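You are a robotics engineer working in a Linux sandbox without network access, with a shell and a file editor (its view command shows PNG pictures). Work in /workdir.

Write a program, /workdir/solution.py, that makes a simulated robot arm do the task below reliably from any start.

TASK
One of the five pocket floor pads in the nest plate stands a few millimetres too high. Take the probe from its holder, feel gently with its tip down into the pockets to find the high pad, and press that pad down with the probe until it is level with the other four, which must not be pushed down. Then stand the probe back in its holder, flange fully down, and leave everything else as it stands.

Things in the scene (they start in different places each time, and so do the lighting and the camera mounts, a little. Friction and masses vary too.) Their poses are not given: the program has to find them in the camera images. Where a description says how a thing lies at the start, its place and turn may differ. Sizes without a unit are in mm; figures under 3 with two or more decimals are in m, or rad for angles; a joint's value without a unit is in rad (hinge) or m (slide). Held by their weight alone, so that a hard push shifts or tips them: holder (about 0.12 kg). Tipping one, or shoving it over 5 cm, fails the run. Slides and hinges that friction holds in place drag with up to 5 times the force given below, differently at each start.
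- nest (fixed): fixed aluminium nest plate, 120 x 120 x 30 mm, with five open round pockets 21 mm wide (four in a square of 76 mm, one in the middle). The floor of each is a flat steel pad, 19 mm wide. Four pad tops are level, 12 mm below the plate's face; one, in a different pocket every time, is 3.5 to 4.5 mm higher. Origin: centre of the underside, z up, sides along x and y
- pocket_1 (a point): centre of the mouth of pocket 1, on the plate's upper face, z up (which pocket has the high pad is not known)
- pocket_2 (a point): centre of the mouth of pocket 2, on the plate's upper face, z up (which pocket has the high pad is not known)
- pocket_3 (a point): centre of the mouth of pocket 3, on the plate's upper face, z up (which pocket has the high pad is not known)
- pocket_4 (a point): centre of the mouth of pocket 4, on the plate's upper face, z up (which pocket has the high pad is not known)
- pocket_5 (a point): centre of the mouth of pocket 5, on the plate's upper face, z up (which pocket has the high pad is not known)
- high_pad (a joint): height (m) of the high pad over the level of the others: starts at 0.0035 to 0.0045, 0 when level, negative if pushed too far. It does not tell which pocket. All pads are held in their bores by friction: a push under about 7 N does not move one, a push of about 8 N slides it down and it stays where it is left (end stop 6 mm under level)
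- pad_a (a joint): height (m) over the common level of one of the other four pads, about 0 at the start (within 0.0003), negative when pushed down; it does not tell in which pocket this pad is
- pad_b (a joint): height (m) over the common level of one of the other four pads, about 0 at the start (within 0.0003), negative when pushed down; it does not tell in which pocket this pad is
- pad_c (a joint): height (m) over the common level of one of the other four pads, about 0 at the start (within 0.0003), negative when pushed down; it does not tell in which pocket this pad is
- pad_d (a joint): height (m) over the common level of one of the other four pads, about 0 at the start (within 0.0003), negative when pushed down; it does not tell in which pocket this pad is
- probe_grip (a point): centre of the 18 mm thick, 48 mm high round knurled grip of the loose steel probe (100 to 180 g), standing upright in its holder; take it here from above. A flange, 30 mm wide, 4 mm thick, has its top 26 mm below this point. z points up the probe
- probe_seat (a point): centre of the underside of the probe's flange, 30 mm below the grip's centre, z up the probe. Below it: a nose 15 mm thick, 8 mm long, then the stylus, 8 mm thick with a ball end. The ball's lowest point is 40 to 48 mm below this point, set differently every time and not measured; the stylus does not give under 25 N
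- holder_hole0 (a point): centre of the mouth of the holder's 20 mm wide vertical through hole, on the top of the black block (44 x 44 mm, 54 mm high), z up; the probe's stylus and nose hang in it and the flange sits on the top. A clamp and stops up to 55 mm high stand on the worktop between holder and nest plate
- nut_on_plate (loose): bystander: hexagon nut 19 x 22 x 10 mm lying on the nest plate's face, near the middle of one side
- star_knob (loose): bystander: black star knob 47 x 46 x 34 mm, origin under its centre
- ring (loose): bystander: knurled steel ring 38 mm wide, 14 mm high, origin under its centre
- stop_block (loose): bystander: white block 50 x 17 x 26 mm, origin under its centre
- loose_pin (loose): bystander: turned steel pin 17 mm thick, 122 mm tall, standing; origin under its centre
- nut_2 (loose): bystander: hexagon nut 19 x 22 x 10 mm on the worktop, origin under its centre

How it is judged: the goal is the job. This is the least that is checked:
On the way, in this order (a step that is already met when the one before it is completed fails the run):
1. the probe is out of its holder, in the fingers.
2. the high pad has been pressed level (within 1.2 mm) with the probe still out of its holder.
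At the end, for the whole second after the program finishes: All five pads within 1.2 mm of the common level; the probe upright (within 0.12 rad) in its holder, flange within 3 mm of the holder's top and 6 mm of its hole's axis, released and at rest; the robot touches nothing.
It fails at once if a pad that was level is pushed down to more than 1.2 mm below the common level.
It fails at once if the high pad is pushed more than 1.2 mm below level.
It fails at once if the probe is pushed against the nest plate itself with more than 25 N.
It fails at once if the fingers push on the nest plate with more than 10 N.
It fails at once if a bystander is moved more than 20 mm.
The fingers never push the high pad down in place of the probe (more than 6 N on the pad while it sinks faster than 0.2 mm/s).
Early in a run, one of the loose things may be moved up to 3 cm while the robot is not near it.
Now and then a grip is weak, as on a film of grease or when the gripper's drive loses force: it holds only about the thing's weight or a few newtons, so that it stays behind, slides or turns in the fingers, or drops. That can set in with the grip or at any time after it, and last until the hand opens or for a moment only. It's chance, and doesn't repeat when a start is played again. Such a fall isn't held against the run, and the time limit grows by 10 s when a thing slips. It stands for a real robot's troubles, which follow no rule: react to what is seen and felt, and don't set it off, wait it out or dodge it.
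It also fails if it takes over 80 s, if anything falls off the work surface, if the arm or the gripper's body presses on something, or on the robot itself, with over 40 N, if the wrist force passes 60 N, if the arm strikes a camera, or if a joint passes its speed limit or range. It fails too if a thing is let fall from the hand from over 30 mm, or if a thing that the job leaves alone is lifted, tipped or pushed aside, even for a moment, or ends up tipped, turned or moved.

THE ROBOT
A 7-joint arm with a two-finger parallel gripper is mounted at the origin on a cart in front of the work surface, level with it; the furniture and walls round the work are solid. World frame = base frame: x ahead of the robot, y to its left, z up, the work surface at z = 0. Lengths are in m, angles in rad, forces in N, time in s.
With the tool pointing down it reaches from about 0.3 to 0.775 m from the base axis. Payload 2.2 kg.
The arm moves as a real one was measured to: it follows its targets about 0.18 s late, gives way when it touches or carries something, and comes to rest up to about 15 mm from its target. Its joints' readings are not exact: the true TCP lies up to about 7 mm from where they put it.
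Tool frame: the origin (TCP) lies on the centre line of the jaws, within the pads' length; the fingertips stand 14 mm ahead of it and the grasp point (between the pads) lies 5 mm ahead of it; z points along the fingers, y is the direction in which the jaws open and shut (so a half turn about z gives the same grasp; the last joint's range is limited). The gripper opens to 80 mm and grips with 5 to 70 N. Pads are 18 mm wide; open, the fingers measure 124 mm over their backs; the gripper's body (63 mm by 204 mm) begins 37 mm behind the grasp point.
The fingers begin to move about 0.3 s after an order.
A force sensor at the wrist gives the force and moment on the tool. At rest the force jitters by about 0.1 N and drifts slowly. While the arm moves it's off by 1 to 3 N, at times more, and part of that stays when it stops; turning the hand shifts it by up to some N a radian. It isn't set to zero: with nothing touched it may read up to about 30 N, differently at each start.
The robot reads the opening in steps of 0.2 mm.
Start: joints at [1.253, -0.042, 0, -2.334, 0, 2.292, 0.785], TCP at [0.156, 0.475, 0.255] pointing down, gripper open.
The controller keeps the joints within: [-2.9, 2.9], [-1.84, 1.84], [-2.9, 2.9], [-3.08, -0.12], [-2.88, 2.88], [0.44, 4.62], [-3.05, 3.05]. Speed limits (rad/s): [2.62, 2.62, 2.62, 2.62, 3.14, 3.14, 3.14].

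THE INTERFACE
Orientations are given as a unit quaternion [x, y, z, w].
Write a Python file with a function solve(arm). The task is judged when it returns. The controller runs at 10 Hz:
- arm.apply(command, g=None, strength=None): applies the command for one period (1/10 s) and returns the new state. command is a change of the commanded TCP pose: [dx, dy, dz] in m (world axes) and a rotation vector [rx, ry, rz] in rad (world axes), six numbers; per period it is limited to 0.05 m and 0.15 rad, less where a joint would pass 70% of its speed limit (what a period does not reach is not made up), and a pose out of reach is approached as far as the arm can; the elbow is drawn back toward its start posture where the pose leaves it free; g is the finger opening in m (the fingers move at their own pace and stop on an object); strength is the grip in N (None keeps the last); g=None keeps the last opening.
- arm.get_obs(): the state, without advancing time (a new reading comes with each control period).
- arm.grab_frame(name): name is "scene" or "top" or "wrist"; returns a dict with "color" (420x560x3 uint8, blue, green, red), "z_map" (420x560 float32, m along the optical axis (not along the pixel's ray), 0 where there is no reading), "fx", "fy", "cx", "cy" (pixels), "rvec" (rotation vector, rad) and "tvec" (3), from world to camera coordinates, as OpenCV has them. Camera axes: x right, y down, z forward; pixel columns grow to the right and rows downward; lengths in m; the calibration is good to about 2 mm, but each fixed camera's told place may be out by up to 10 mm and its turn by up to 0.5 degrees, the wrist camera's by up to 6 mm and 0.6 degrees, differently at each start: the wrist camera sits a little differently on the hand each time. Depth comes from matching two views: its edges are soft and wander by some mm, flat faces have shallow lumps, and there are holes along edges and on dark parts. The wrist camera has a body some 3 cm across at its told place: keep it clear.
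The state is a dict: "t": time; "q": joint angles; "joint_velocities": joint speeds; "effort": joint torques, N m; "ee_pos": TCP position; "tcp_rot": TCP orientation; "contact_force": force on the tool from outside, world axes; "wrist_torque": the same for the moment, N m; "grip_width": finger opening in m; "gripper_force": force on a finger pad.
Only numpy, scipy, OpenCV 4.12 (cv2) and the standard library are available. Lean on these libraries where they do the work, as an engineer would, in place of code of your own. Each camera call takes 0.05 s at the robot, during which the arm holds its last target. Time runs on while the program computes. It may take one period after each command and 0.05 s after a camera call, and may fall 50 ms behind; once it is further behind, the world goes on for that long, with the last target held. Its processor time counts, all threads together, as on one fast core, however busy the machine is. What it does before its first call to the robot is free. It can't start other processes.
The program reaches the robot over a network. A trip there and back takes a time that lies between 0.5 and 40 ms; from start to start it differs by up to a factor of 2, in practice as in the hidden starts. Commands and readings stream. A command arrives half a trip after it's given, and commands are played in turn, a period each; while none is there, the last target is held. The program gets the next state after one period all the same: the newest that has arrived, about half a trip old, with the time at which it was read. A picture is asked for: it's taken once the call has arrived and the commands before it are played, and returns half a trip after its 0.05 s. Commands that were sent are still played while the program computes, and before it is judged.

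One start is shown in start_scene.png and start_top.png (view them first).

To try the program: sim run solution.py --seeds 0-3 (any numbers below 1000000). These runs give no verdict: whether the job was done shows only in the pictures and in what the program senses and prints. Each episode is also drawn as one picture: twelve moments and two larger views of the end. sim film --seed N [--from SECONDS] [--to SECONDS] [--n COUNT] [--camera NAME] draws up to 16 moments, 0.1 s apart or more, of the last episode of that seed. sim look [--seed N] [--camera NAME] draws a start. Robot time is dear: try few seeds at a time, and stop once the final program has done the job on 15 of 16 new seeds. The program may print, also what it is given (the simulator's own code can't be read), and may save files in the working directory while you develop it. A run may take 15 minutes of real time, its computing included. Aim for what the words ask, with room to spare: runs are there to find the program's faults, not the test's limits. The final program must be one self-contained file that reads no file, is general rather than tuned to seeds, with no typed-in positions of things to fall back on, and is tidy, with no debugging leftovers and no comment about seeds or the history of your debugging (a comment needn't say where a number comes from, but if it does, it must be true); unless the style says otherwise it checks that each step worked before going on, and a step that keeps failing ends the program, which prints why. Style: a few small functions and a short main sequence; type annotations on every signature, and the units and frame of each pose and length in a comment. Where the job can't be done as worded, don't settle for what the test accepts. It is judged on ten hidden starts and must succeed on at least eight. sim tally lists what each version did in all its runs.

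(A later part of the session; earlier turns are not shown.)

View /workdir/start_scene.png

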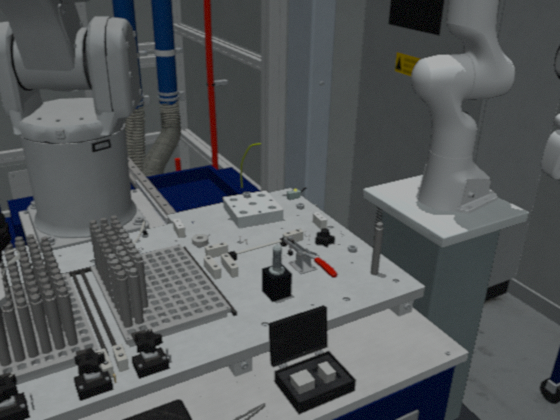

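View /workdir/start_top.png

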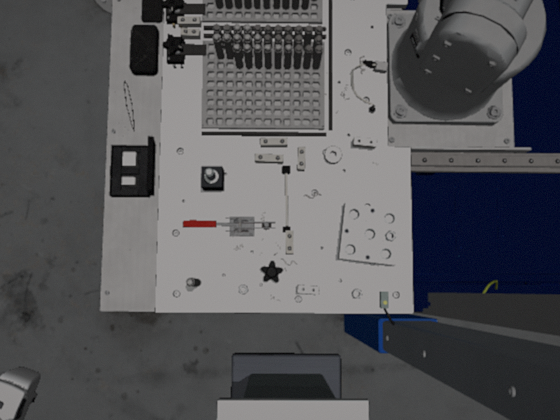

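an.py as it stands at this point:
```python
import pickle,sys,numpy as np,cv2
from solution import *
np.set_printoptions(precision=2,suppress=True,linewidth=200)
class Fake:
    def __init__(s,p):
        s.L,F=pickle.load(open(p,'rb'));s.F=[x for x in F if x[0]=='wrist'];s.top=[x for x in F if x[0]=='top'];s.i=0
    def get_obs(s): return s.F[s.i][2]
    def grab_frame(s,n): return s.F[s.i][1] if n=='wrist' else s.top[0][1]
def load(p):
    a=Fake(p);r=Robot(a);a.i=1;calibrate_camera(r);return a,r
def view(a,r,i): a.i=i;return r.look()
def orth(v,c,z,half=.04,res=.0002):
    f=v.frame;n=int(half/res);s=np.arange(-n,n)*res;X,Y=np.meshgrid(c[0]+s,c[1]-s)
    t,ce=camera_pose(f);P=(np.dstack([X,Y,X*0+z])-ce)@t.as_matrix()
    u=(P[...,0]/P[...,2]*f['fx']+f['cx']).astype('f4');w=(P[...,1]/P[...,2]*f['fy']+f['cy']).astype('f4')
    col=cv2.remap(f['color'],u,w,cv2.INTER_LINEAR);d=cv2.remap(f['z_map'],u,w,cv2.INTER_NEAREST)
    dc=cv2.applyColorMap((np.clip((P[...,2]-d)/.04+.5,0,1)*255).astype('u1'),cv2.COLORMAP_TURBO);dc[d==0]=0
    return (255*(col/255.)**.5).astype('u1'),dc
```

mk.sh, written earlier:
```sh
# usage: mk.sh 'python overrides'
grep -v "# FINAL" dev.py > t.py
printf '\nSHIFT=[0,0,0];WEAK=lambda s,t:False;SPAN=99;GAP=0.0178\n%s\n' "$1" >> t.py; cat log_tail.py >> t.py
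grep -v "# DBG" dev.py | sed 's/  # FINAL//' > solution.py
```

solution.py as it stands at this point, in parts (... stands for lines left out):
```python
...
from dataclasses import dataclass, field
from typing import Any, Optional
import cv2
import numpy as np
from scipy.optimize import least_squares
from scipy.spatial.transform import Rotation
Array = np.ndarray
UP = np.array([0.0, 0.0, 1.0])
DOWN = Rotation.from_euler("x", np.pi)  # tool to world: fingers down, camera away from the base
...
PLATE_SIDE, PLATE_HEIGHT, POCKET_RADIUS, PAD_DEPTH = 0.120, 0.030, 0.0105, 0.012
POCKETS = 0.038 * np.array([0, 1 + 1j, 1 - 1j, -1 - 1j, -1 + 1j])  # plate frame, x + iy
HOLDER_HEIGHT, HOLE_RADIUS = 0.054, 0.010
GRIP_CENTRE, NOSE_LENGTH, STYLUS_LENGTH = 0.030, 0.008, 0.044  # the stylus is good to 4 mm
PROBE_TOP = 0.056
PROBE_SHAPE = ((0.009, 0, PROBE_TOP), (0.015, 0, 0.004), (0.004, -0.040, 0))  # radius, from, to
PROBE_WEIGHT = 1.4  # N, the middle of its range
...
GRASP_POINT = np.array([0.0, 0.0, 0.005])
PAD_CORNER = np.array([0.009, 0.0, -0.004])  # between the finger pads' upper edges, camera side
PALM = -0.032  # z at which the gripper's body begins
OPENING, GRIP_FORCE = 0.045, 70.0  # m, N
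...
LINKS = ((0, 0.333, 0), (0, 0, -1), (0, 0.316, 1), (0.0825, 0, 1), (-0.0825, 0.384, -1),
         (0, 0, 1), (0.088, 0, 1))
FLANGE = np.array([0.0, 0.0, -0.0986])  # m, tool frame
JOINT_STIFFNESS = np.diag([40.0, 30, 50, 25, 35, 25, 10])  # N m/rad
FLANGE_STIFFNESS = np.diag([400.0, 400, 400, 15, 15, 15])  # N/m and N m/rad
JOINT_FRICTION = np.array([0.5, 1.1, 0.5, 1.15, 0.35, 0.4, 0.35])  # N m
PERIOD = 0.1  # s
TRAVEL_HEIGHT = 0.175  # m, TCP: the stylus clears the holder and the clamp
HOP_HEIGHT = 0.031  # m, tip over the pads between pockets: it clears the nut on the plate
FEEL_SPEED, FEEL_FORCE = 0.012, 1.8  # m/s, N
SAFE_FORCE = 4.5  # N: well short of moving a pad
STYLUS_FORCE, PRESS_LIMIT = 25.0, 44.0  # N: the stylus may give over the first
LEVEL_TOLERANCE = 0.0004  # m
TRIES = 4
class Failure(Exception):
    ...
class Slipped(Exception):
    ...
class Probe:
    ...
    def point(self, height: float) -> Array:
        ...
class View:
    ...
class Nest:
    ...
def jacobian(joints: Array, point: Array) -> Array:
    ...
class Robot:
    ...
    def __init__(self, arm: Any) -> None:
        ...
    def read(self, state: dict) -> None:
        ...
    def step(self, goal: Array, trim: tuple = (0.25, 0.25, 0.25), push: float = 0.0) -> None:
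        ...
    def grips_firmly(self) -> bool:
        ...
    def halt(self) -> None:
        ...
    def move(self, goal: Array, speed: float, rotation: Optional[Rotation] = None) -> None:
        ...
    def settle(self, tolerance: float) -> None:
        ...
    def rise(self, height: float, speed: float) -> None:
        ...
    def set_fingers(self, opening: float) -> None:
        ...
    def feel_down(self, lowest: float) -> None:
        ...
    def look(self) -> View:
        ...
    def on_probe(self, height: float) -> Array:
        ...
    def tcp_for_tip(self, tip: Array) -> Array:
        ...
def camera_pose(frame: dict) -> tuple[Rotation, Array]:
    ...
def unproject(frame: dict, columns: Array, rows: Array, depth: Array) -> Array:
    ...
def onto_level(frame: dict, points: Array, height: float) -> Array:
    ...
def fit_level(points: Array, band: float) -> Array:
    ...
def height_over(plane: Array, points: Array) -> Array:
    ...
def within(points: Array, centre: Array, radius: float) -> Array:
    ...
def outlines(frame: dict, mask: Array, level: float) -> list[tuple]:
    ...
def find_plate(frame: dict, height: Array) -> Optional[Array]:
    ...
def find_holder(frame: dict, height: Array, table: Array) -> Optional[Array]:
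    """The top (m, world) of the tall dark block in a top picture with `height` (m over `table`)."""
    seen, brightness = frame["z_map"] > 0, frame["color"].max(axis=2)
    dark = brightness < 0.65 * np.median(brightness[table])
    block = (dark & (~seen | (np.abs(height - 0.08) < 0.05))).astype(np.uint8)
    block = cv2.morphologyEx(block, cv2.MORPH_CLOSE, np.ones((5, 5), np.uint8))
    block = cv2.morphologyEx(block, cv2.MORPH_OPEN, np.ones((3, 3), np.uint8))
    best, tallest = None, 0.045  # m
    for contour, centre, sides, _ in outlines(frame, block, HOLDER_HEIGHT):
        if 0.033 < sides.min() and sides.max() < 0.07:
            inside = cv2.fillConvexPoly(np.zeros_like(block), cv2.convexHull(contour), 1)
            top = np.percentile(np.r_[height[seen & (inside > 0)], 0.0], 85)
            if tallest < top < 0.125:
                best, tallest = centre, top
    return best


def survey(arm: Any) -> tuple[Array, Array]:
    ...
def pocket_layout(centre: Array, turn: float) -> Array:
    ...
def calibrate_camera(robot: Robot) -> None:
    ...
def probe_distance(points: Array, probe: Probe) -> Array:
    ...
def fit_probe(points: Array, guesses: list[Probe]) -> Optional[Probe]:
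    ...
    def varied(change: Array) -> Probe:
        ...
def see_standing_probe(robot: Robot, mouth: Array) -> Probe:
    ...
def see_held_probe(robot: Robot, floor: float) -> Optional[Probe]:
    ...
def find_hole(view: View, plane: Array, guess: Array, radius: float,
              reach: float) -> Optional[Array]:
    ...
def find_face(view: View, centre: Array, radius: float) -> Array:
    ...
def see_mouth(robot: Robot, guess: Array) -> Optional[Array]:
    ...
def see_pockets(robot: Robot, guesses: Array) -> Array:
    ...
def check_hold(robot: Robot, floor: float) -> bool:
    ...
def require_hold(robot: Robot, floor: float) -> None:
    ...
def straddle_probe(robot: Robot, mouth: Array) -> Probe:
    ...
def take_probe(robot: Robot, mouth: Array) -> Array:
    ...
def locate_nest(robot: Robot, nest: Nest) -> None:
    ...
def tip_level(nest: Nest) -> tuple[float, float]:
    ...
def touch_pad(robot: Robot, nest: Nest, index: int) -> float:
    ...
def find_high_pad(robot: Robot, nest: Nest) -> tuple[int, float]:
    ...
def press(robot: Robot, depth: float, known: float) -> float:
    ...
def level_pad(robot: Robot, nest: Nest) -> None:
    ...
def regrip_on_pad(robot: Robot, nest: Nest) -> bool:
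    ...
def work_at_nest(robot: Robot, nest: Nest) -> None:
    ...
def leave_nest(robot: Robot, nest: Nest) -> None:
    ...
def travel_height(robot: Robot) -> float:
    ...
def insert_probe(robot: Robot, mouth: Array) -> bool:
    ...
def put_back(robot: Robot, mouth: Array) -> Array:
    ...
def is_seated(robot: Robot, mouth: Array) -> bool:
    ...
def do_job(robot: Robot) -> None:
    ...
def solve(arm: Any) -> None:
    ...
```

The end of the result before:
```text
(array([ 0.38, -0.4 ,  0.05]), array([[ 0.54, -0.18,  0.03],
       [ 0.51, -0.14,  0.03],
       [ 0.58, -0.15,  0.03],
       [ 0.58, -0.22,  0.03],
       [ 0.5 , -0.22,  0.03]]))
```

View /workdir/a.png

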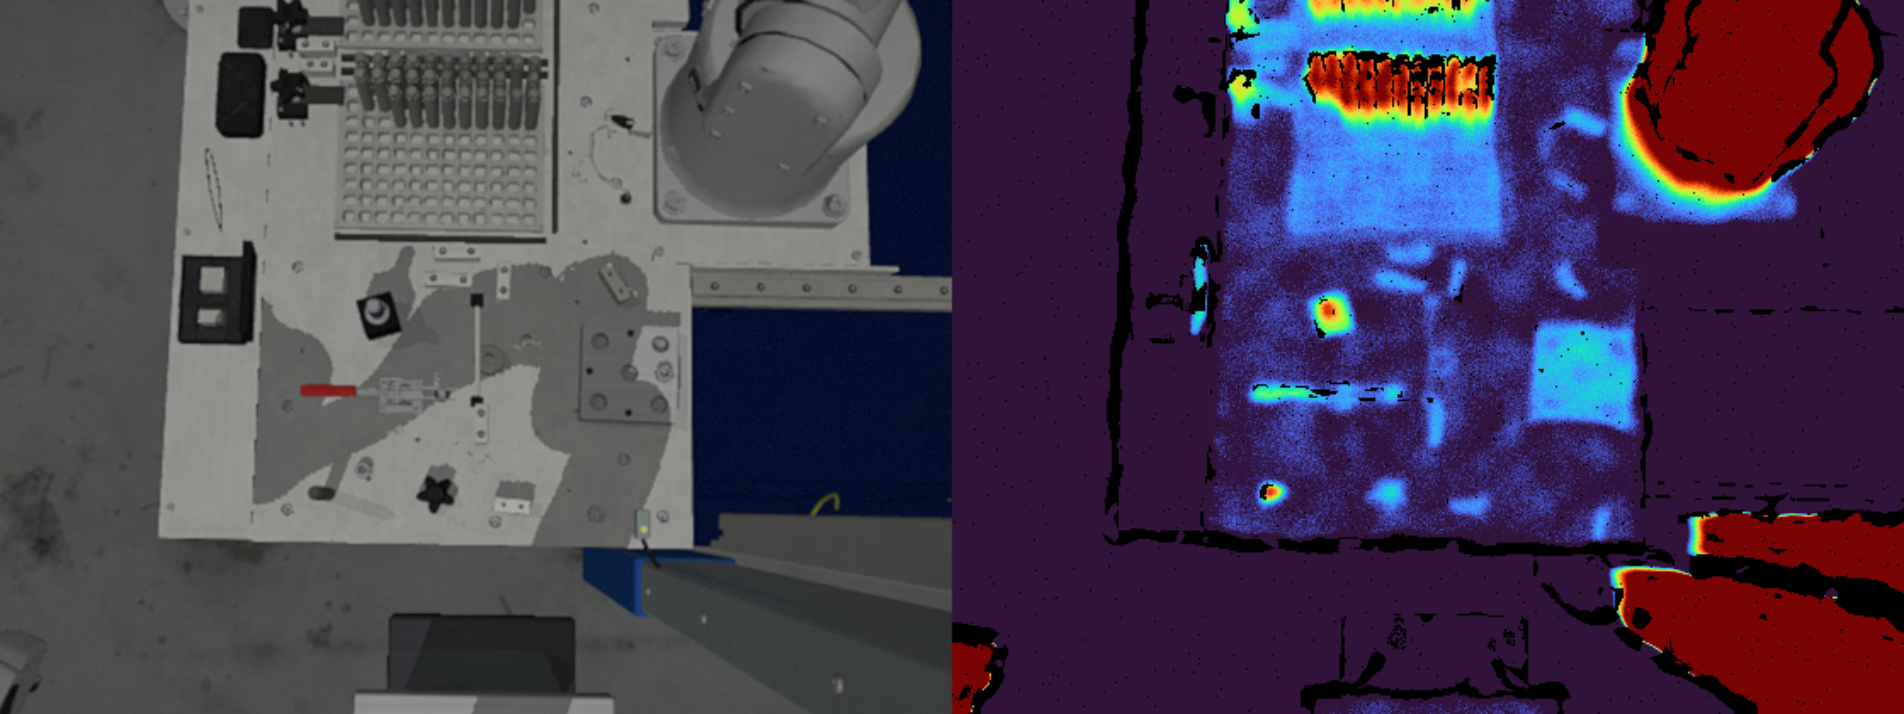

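```bash
cd /workdir; python3 - <<'E'
s=open('/workdir/dev.py').read()
def rep(a,b):
    global s
    assert a in s,a
    s=s.replace(a,b)
rep("""            if tallest < top < 0.125:
""","""            inner, outer = (cv2.dilate(inside, np.ones((n, n), np.uint8)) for n in (9, 25))
            on_worktop = np.mean((table & (np.abs(height) < 0.035))[outer > inner])
            if SHOW: print('    cand', (centre[:2]*1e3).round(), (sides*1e3).round(), round(top*1e3), round(on_worktop, 2))  # DBG
            if tallest < top < 0.125 and on_worktop > 0.6:
""")
rep("0.65 * np.median(brightness[table])","0.65 * np.percentile(brightness[table], 70)")
rep('''"""The top (m, world) of the tall dark block in a top picture with `height` (m over `table`)."""''','''"""The top (m, world) of the dark block on the `table` pixels, given `height` (m over them)."""''')
rep("TRIES = 4\n","TRIES = 4\nSHOW = False  # DBG\n")
open('/workdir/dev.py','w').write(s)
E
bash mk.sh ""
cat > cap3.py <<'E'
import pickle,time
def solve(arm):
    pickle.dump((0,{'top':arm.grab_frame('top')}),open('d/cap_y%d.pkl'%int(time.time()*1e6),'wb'))
E
sim run cap3.py --seeds 200-239 | tail -n 1
cat > an7.py <<'E'
import dev,glob,pickle,numpy as np,cv2,v
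from an import Fake
dev.SHOW=True
class A:
    def __init__(s,f):s.f=f
    def grab_frame(s,n):return s.f
fs=[pickle.load(open(p,'rb'))[1]['top'] for p in sorted(glob.glob('d/cap_[xy]*'))];n=len(fs)
ims=[]
for i,f in enumerate(fs+[Fake(p).top[0][1] for p in sorted(glob.glob('d/r*'))[:26]]):
    print(i,end='')
    im=v.ortho(f,.03,.35,.75,-.3,.3,.002)
    try:
        m,P=dev.survey(A(f))
        for p in list(P)+[m]: cv2.circle(im,(int((p[0]-.35)/.002),int((.3-p[1])/.002)),2,(0,0,255),-1)
    except dev.Failure as e: print(e)
    ims.append(im)
ims=ims[:44];cv2.imwrite('a.png',np.vstack([np.hstack(ims[i:i+11]) for i in range(0,44,11)]))
E
python3 an7.py
```

View /workdir/a.png

```text
40 run
0    cand [ 382. -401.] [35. 40.] 98 0.01
    cand [607. 131.] [49. 45.] 80 1.0
1    cand [ 616. -278.] [43. 57.] -92 0.57
    cand [619. 147.] [49. 46.] 76 1.0
2    cand [ 217. -369.] [49. 51.] 613 0.0
    cand [ 509. -317.] [70. 38.] -105 0.0
    cand [ 591. -341.] [48. 34.] -107 0.0
    cand [632. 174.] [52. 45.] 79 1.0
3    cand [579. 203.] [47. 55.] 75 0.99
4    cand [649. 183.] [47. 48.] 76 1.0
5    cand [601. 123.] [48. 51.] 81 1.0
6    cand [656. 231.] [54. 47.] 77 0.99
7    cand [591. 144.] [44. 47.] 75 1.0
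8    cand [622. 207.] [50. 53.] 74 1.0
9    cand [602. 309.] [43. 34.] 23 0.32
    cand [623. 179.] [50. 49.] 76 1.0
10    cand [621. 213.] [50. 44.] 71 1.0
11    cand [ 580. -498.] [52. 50.] -108 0.0
    cand [588. 179.] [52. 45.] 68 1.0
    cand [613. 309.] [59. 54.] 22 0.29
12    cand [ 513. -524.] [49. 40.] -109 0.0
    cand [603. 129.] [43. 47.] 78 1.0
13    cand [ 562. -464.] [52. 45.] -106 0.0
    cand [603. 369.] [38. 44.] -38 0.03
    cand [651. 184.] [49. 49.] 79 1.0
14    cand [ 189. -496.] [46. 42.] 815 0.0
    cand [620. 212.] [51. 49.] 75 0.99
15    cand [632. 213.] [50. 42.] 76 0.99
16    cand [639. 236.] [51. 47.] 77 0.93
17    cand [616. 149.] [51. 44.] 71 0.99
18    cand [646. 202.] [52. 42.] 80 1.0
19    cand [584. 190.] [49. 46.] 71 1.0
20    cand [ 537. -543.] [39. 39.] -106 0.0
    cand [608. 230.] [45. 45.] 83 1.0
21    cand [588. 203.] [49. 48.] 77 1.0
22    cand [585. 236.] [50. 46.] 81 1.0
    cand [667. 317.] [33. 57.] 27 0.27
23    cand [627. 221.] [47. 45.] 80 1.0
24    cand [633. 189.] [52. 51.] 80 1.0
25    cand [581. 212.] [50. 50.] 72 1.0
    cand [611. 318.] [39. 36.] 28 0.33
    cand [672. 318.] [59. 36.] 28 0.27
26    cand [633. 174.] [51. 48.] 74 1.0
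27    cand [597. 230.] [45. 51.] 73 0.98
28    cand [572.  87.] [51. 50.] 75 0.99
29    cand [636. 183.] [44. 50.] 70 0.99
30    cand [ 375. -500.] [37. 55.] -32 0.0
    cand [ 438. -496.] [56. 62.] -107 0.0
    cand [607. 213.] [50. 50.] 74 0.99
31    cand [622. 159.] [50. 50.] 79 0.99
32    cand [648. 163.] [51. 47.] 77 1.0
33    cand [619. 151.] [47. 49.] 71 1.0
34    cand [ 503. -418.] [43. 49.] -106 0.0
    cand [620. 227.] [48. 49.] 67 0.99
35    cand [659. 158.] [42. 45.] 67 0.99
36    cand [ 497. -508.] [35. 67.] -108 0.0
    cand [ 554. -364.] [37. 63.] -108 0.0
    cand [614. 221.] [50. 47.] 77 0.99
37    cand [604. 173.] [45. 50.] 78 0.99
38    cand [ 241. -384.] [69. 36.] 645 0.0
    cand [593. 185.] [52. 47.] 80 1.0
39    cand [596. 232.] [53. 49.] 73 0.9
40    cand [666. 206.] [52. 51.] 75 0.99
41    cand [604. 157.] [49. 46.] 82 1.0
42    cand [591. 151.] [46. 50.] 74 1.0
43    cand [592. 151.] [46. 48.] 75 1.0
44    cand [658. 204.] [51. 50.] 77 1.0
45    cand [498. 499.] [53. 46.] -877 0.0
    cand [626. 172.] [47. 47.] 80 1.0
46    cand [570. 235.] [46. 49.] 74 0.98
47    cand [649. 163.] [48. 48.] 66 1.0
48    cand [602. 160.] [44. 49.] 77 0.99
49    cand [593. 228.] [47. 49.] 73 0.99
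50    cand [591. 358.] [49. 36.] -50 0.03
    cand [606. 177.] [51. 42.] 80 1.0
51    cand [651. 136.] [49. 43.] 72 0.99
52    cand [634. 189.] [46. 47.] 74 0.99
53    cand [642. 152.] [48. 46.] 75 0.99
54    cand [655. 184.] [52. 46.] 72 0.99
55    cand [613. 136.] [47. 44.] 76 1.0
56    cand [600. 159.] [46. 49.] 76 1.0
57    cand [646. 219.] [47. 53.] 81 0.99
58    cand [ 117. -506.] [53. 34.] 811 0.0
    cand [600. 215.] [48. 51.] 74 1.0
59    cand [594. 189.] [53. 47.] 76 1.0
60    cand [607. 198.] [49. 50.] 73 1.0
61    cand [650. 172.] [43. 46.] 75 1.0
62    cand [601. 173.] [49. 47.] 72 1.0
63    cand [598. 182.] [45. 49.] 78 1.0
64    cand [586. 161.] [49. 44.] 70 1.0
65    cand [600. 159.] [46. 49.] 76 1.0
66    cand [ 553. -293.] [36. 55.] -105 0.05
    cand [581. 201.] [49. 48.] 71 1.0
```

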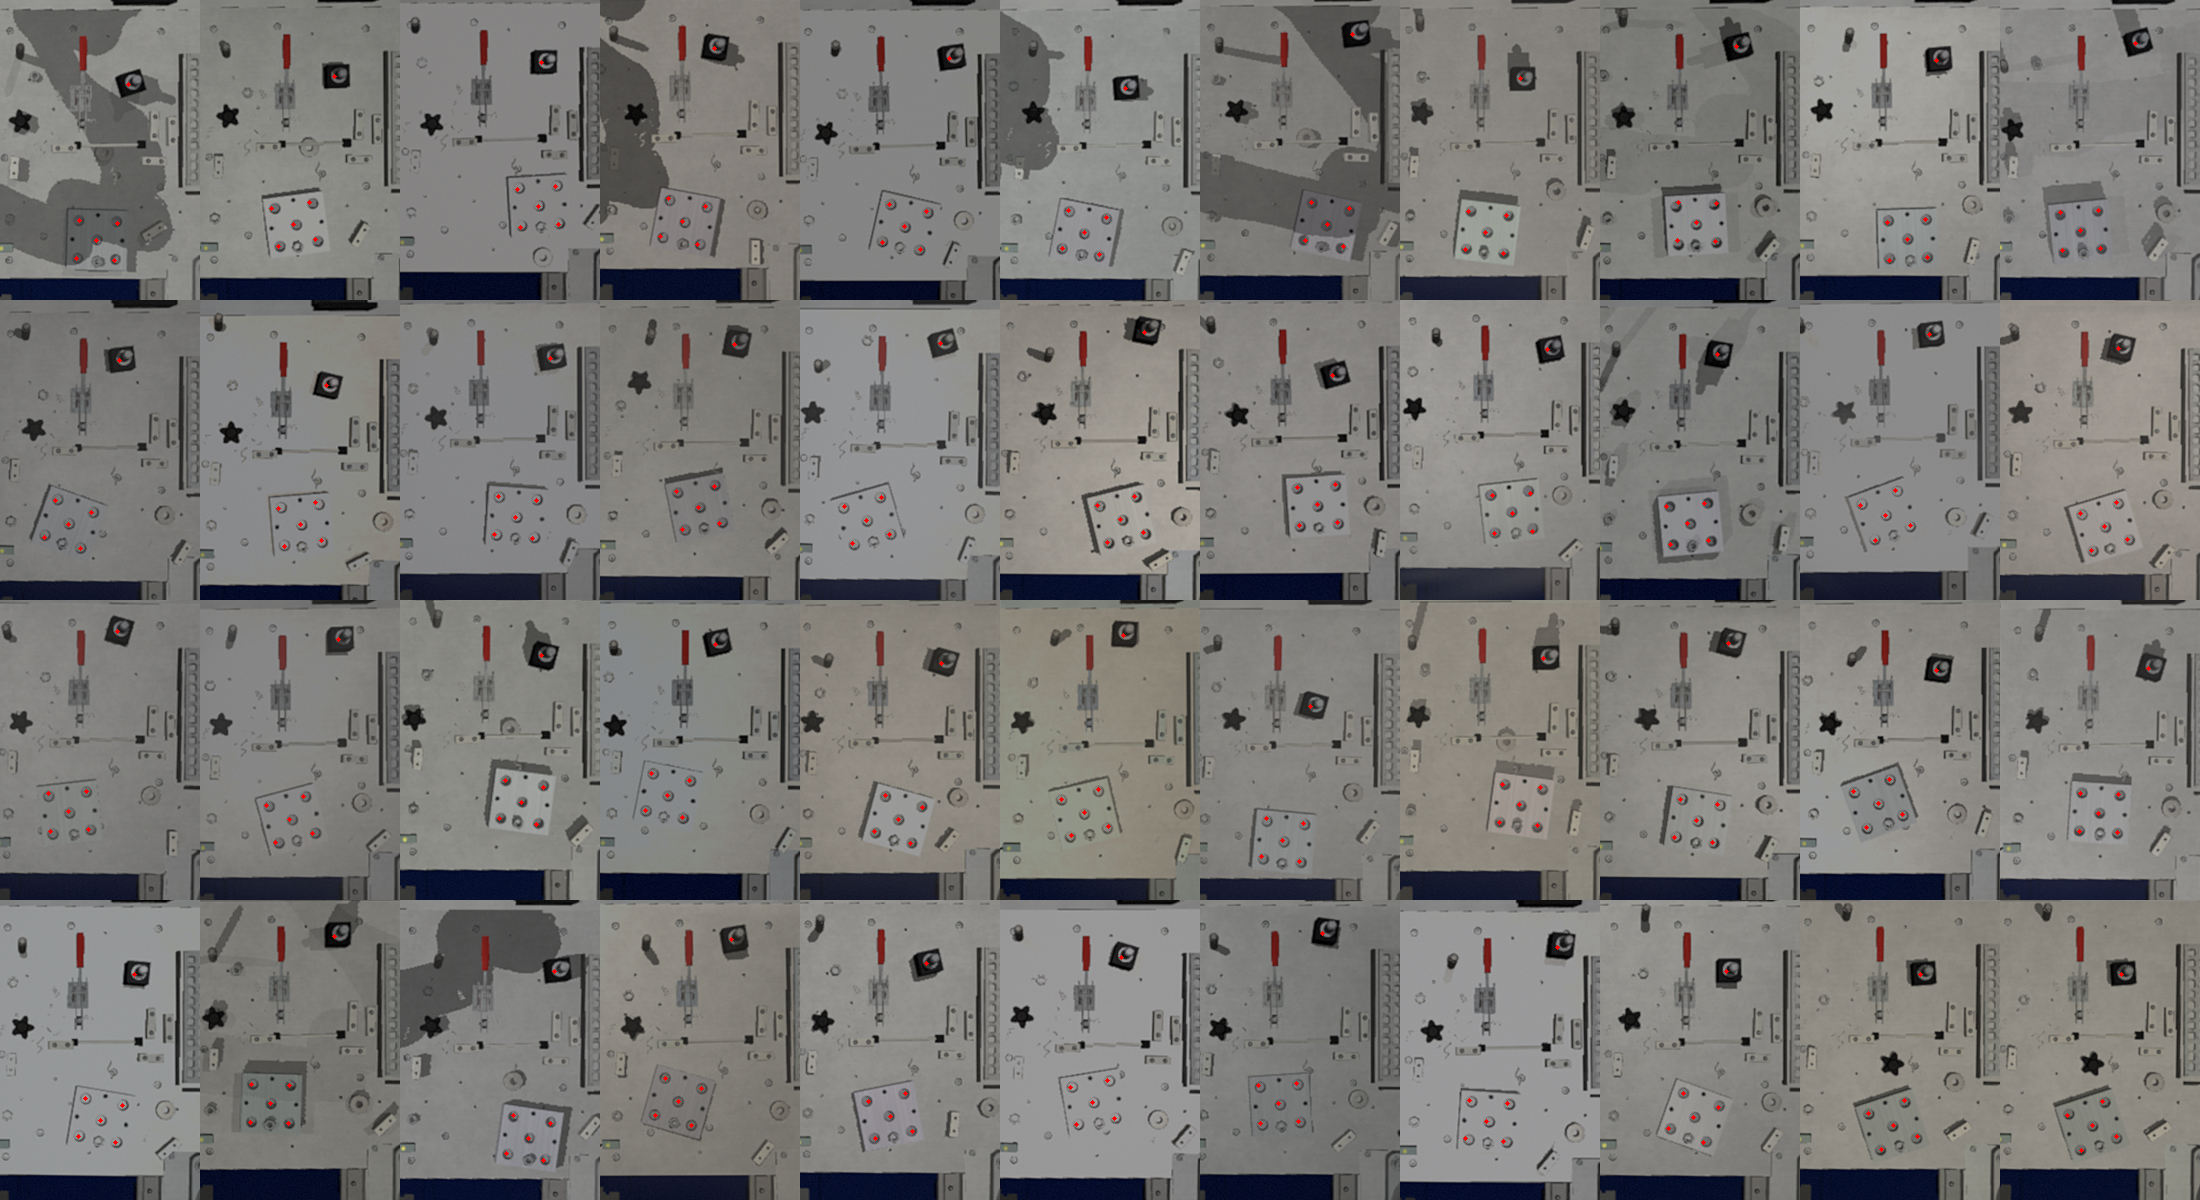

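```bash
cd /workdir; grep -nE "DBG|FINAL|SHOW|seed" solution.py; awk 'length>100' solution.py; sim run solution.py --seeds 300-315 | grep -v "printed"
```

```text
seed 300: ran (48.67 s)
  peaks (forces smoothed over 0.04 s; joint_speed as a share of its limit): {'wrist_N': 10.59, 'joint_speed': 0.29}
    Pad 4 stands +3.66 mm over the others.
    Pad 4 stands +0.17 mm over the others.
    Done: the pads are level and the probe is back in its holder.
seed 301: ran (46.23 s)
  peaks (forces smoothed over 0.04 s; joint_speed as a share of its limit): {'wrist_N': 10.54, 'joint_speed': 0.25}
    Pad 5 stands +3.42 mm over the others.
    Pad 5 stands -0.23 mm over the others.
    Done: the pads are level and the probe is back in its holder.
seed 302: ran (48.57 s)
  peaks (forces smoothed over 0.04 s; joint_speed as a share of its limit): {'wrist_N': 10.22, 'joint_speed': 0.28}
    Pad 1 stands +3.54 mm over the others.
    Pad 1 stands +0.31 mm over the others.
    Done: the pads are level and the probe is back in its holder.
seed 303: ran (46.33 s)
  peaks (forces smoothed over 0.04 s; joint_speed as a share of its limit): {'wrist_N': 10.29, 'joint_speed': 0.26}
    Pad 5 stands +3.68 mm over the others.
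    Pad 5 stands +0.19 mm over the others.
    Done: the pads are level and the probe is back in its holder.
seed 304: ran (47.77 s)
  peaks (forces smoothed over 0.04 s; joint_speed as a share of its limit): {'wrist_N': 10.48, 'joint_speed': 0.25}
    Pad 1 stands +3.80 mm over the others.
    Pad 1 stands -0.13 mm over the others.
    Done: the pads are level and the probe is back in its holder.
seed 305: ran (48.18 s)
  peaks (forces smoothed over 0.04 s; joint_speed as a share of its limit): {'wrist_N': 10.4, 'joint_speed': 0.22}
    Pad 3 stands +3.90 mm over the others.
    Pad 3 stands -0.21 mm over the others.
    Done: the pads are level and the probe is back in its holder.
seed 306: stopped at 90.00 s: out of time (90.0 s)
  peaks (forces smoothed over 0.04 s; joint_speed as a share of its limit): {'wrist_N': 10.39, 'joint_speed': 0.3}
    The probe is slipping; gripping it afresh.
    The grip did not hold; gripping again.
    No single pad stands out: tip heights [28.  23.9 23.5 19.6 19.7] mm.
    Pad 1 stands +4.27 mm over the others.
    Pad 1 stands -0.15 mm over the others.
seed 307: ran (48.07 s)
  peaks (forces smoothed over 0.04 s; joint_speed as a share of its limit): {'wrist_N': 7.87, 'joint_speed': 0.23}
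    Pad 3 stands +4.60 mm over the others.
    Pad 3 stands -0.14 mm over the others.
    Done: the pads are level and the probe is back in its holder.
seed 308: ran (48.78 s)
  peaks (forces smoothed over 0.04 s; joint_speed as a share of its limit): {'wrist_N': 10.27, 'joint_speed': 0.27}
    Pad 1 stands +4.01 mm over the others.
    Pad 1 stands +0.19 mm over the others.
    Done: the pads are level and the probe is back in its holder.
seed 309: ran (45.73 s)
  peaks (forces smoothed over 0.04 s; joint_speed as a share of its limit): {'wrist_N': 10.26, 'joint_speed': 0.28}
    Pad 5 stands +4.28 mm over the others.
    Pad 5 stands +0.13 mm over the others.
    Done: the pads are level and the probe is back in its holder.
seed 310: ran (47.77 s)
  peaks (forces smoothed over 0.04 s; joint_speed as a share of its limit): {'wrist_N': 10.59, 'joint_speed': 0.22}
    Pad 3 stands +3.86 mm over the others.
    Pad 3 stands -0.13 mm over the others.
    Done: the pads are level and the probe is back in its holder.
seed 311: ran (48.78 s)
  peaks (forces smoothed over 0.04 s; joint_speed as a share of its limit): {'wrist_N': 10.56, 'joint_speed': 0.23}
    Pad 3 stands +4.10 mm over the others.
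    Pad 3 stands +0.07 mm over the others.
    Done: the pads are level and the probe is back in its holder.
seed 312: ran (47.58 s)
  peaks (forces smoothed over 0.04 s; joint_speed as a share of its limit): {'wrist_N': 8.8, 'joint_speed': 0.25}
    Pad 4 stands +4.02 mm over the others.
    Pad 4 stands -0.03 mm over the others.
    Done: the pads are level and the probe is back in its holder.
seed 313: ran (48.48 s)
  peaks (forces smoothed over 0.04 s; joint_speed as a share of its limit): {'wrist_N': 10.77, 'joint_speed': 0.25}
    Pad 4 stands +3.88 mm over the others.
    Pad 4 stands +0.11 mm over the others.
    Done: the pads are level and the probe is back in its holder.
seed 314: ran (46.98 s)
  peaks (forces smoothed over 0.04 s; joint_speed as a share of its limit): {'wrist_N': 10.23, 'joint_speed': 0.21}
    Pad 4 stands +4.18 mm over the others.
    Pad 4 stands +0.05 mm over the others.
    Done: the pads are level and the probe is back in its holder.
seed 315: ran (51.38 s)
  peaks (forces smoothed over 0.04 s; joint_speed as a share of its limit): {'wrist_N': 8.84, 'joint_speed': 0.22}
    The grip did not hold; gripping again.
    Pad 3 stands +4.54 mm over the others.
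    Pad 3 stands +0.23 mm over the others.
    Done: the pads are level and the probe is back in its holder.
seed 300 drawn, picture: /workdir/pics/film_105_300.png
seed 301 drawn, picture: /workdir/pics/film_105_301.png
seed 302 drawn, picture: /workdir/pics/film_105_302.png
seed 303 drawn, picture: /workdir/pics/film_105_303.png
seed 304 drawn, picture: /workdir/pics/film_105_304.png
seed 305 drawn, picture: /workdir/pics/film_105_305.png
seed 306 drawn, picture: /workdir/pics/film_105_306.png
seed 307 drawn, picture: /workdir/pics/film_105_307.png
seed 308 drawn, picture: /workdir/pics/film_105_308.png
seed 309 drawn, picture: /workdir/pics/film_105_309.png
seed 310 drawn, picture: /workdir/pics/film_105_310.png
seed 311 drawn, picture: /workdir/pics/film_105_311.png
seed 312 drawn, picture: /workdir/pics/film_105_312.png
seed 313 drawn, picture: /workdir/pics/film_105_313.png
seed 314 drawn, picture: /workdir/pics/film_105_314.png
seed 315 drawn, picture: /workdir/pics/film_105_315.png
16 run
```

View /workdir/pics/film_105_306.png

```bash
cd /workdir; cat > an8.py <<'E'
from an import *
import glob
tot=bad=none=0;sd=[]
rng=np.random.default_rng(0)
for p in sorted(glob.glob('d/r*'))[2:]:
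    a=Fake(p)
    if len(a.F)<10: continue
    a,r=load(p);e0=r.camera_error.copy();zs=[]
    for i,x in enumerate(a.F):
        o=x[2]
        if o['gripper_force']<60 or o['ee_pos'][1]>0: continue
        a.i=i;r.camera_error=e0;r.held=Probe(np.array([0,0,.0347]),np.array([0,0,-1.]))
        ref=see_held_probe(r,.044)
        if ref.seat[2]>.03: zs.append(ref.seat[2])
        else: continue
        if i%3: continue
        for k in range(2):
            dz=rng.uniform(-.003,.003);r.camera_error=e0+[0,0,dz];r.held=Probe(np.array([0,0,.0347+rng.choice([-.01,.01,-.004,.004])]),np.array([0,0,-1.]))
            q=see_held_probe(r,.044);tot+=1
            if q is None: none+=1
            elif abs(q.seat[2]+dz-ref.seat[2])>.0005: bad+=1;print(round((q.seat[2]+dz-ref.seat[2])*1e3,1),end=' ')
    if len(zs)>2: sd.append((round(np.mean(zs)*1e3,1),round(np.std(zs)*1e3,2)))
print('\n',tot,'fits',bad,'wrong',none,'none');print(np.array(sd).T)
E
python3 an8.py
```

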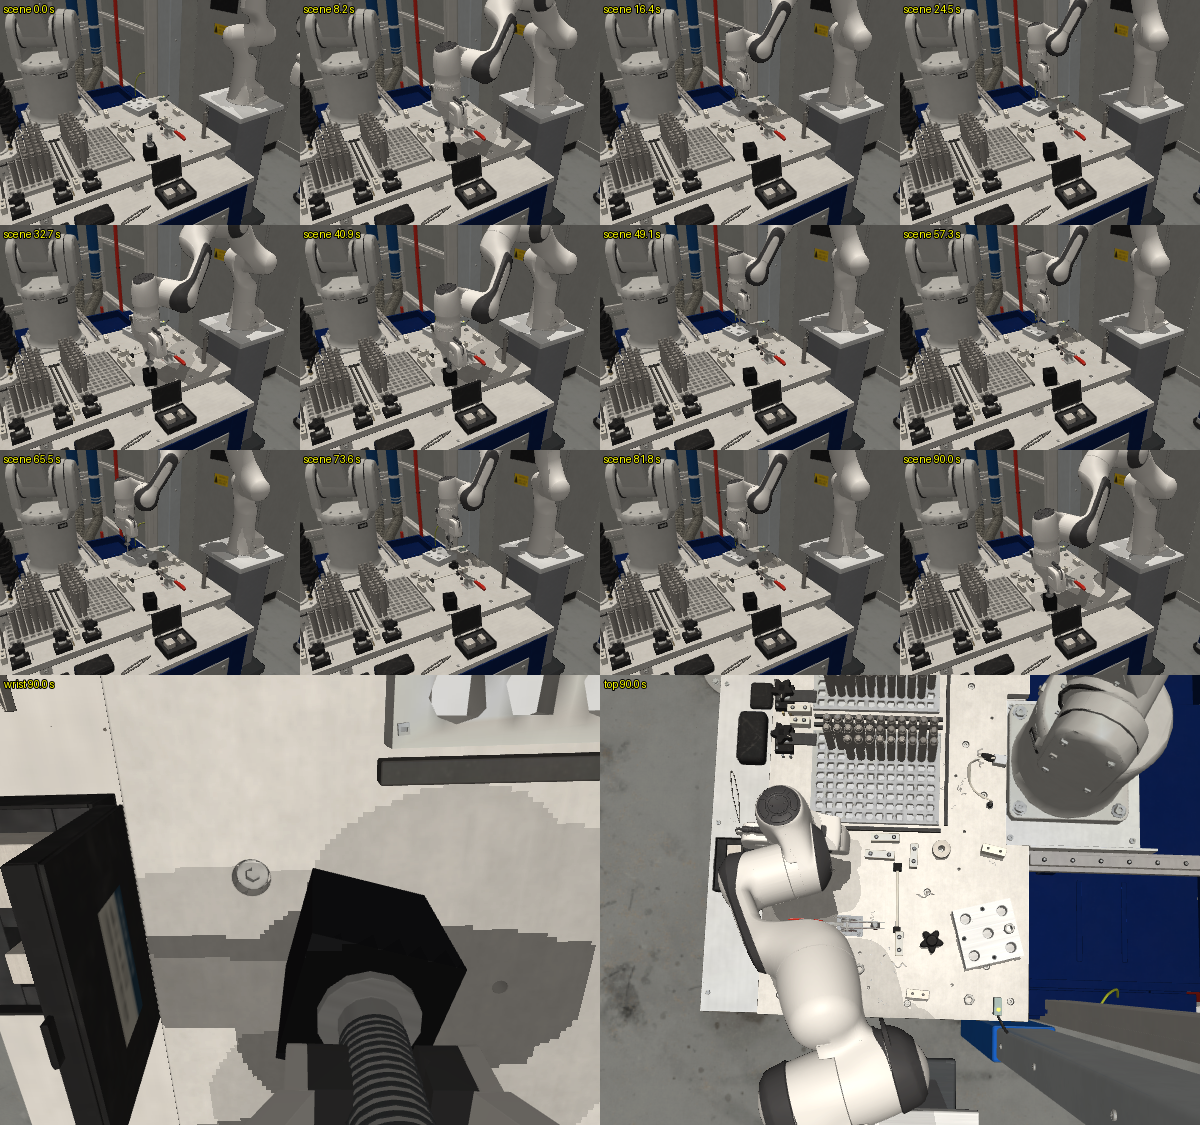

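```text
-4.0 -3.9 -3.9 -3.9 -4.0 -3.9 -3.9 -4.0 -4.0 -3.9 -3.9 -4.0 -4.0 -4.0 -4.0 -4.0 -4.0 -3.9 -3.9 -4.0 -4.0 -3.9 -3.9 -3.9 -4.0 -4.0 -3.9 -4.0 -3.9 -4.0 -4.0 -4.0 -4.0 -3.9 -3.9 -3.9 -3.9 -3.9 -4.0 -3.9 -4.0 -3.9 -4.0 -3.9 -4.0 -3.9 -3.9 -4.0 -4.0 -3.9 -3.9 -3.9 -4.0 -4.0 -4.0 -3.9 -3.9 -3.9 -3.9 -4.0 -4.0 -4.0 -3.9 -4.0 -3.9 -4.0 -4.0 -3.9 -3.9 -3.9 -4.0 -4.0 -3.9 
 194 fits 73 wrong 0 none
[[34.6  34.7  34.7  34.6  34.8  34.5  34.5  34.6  34.4  34.4  34.7  34.8  34.7  34.7  34.7  34.6  34.6  34.6  34.8  34.7  34.6  34.8  34.6  34.7  34.5  34.7  34.5  34.7  34.5 ]
 [ 0.04  0.06  0.04  0.03  0.03  0.02  0.04  0.04  0.04  0.04  0.03  0.02  0.05  0.03  0.05  0.04  0.04  0.04  0.04  0.04  0.04  0.05  0.06  0.05  0.03  0.05  0.03  0.05  0.04]]
```

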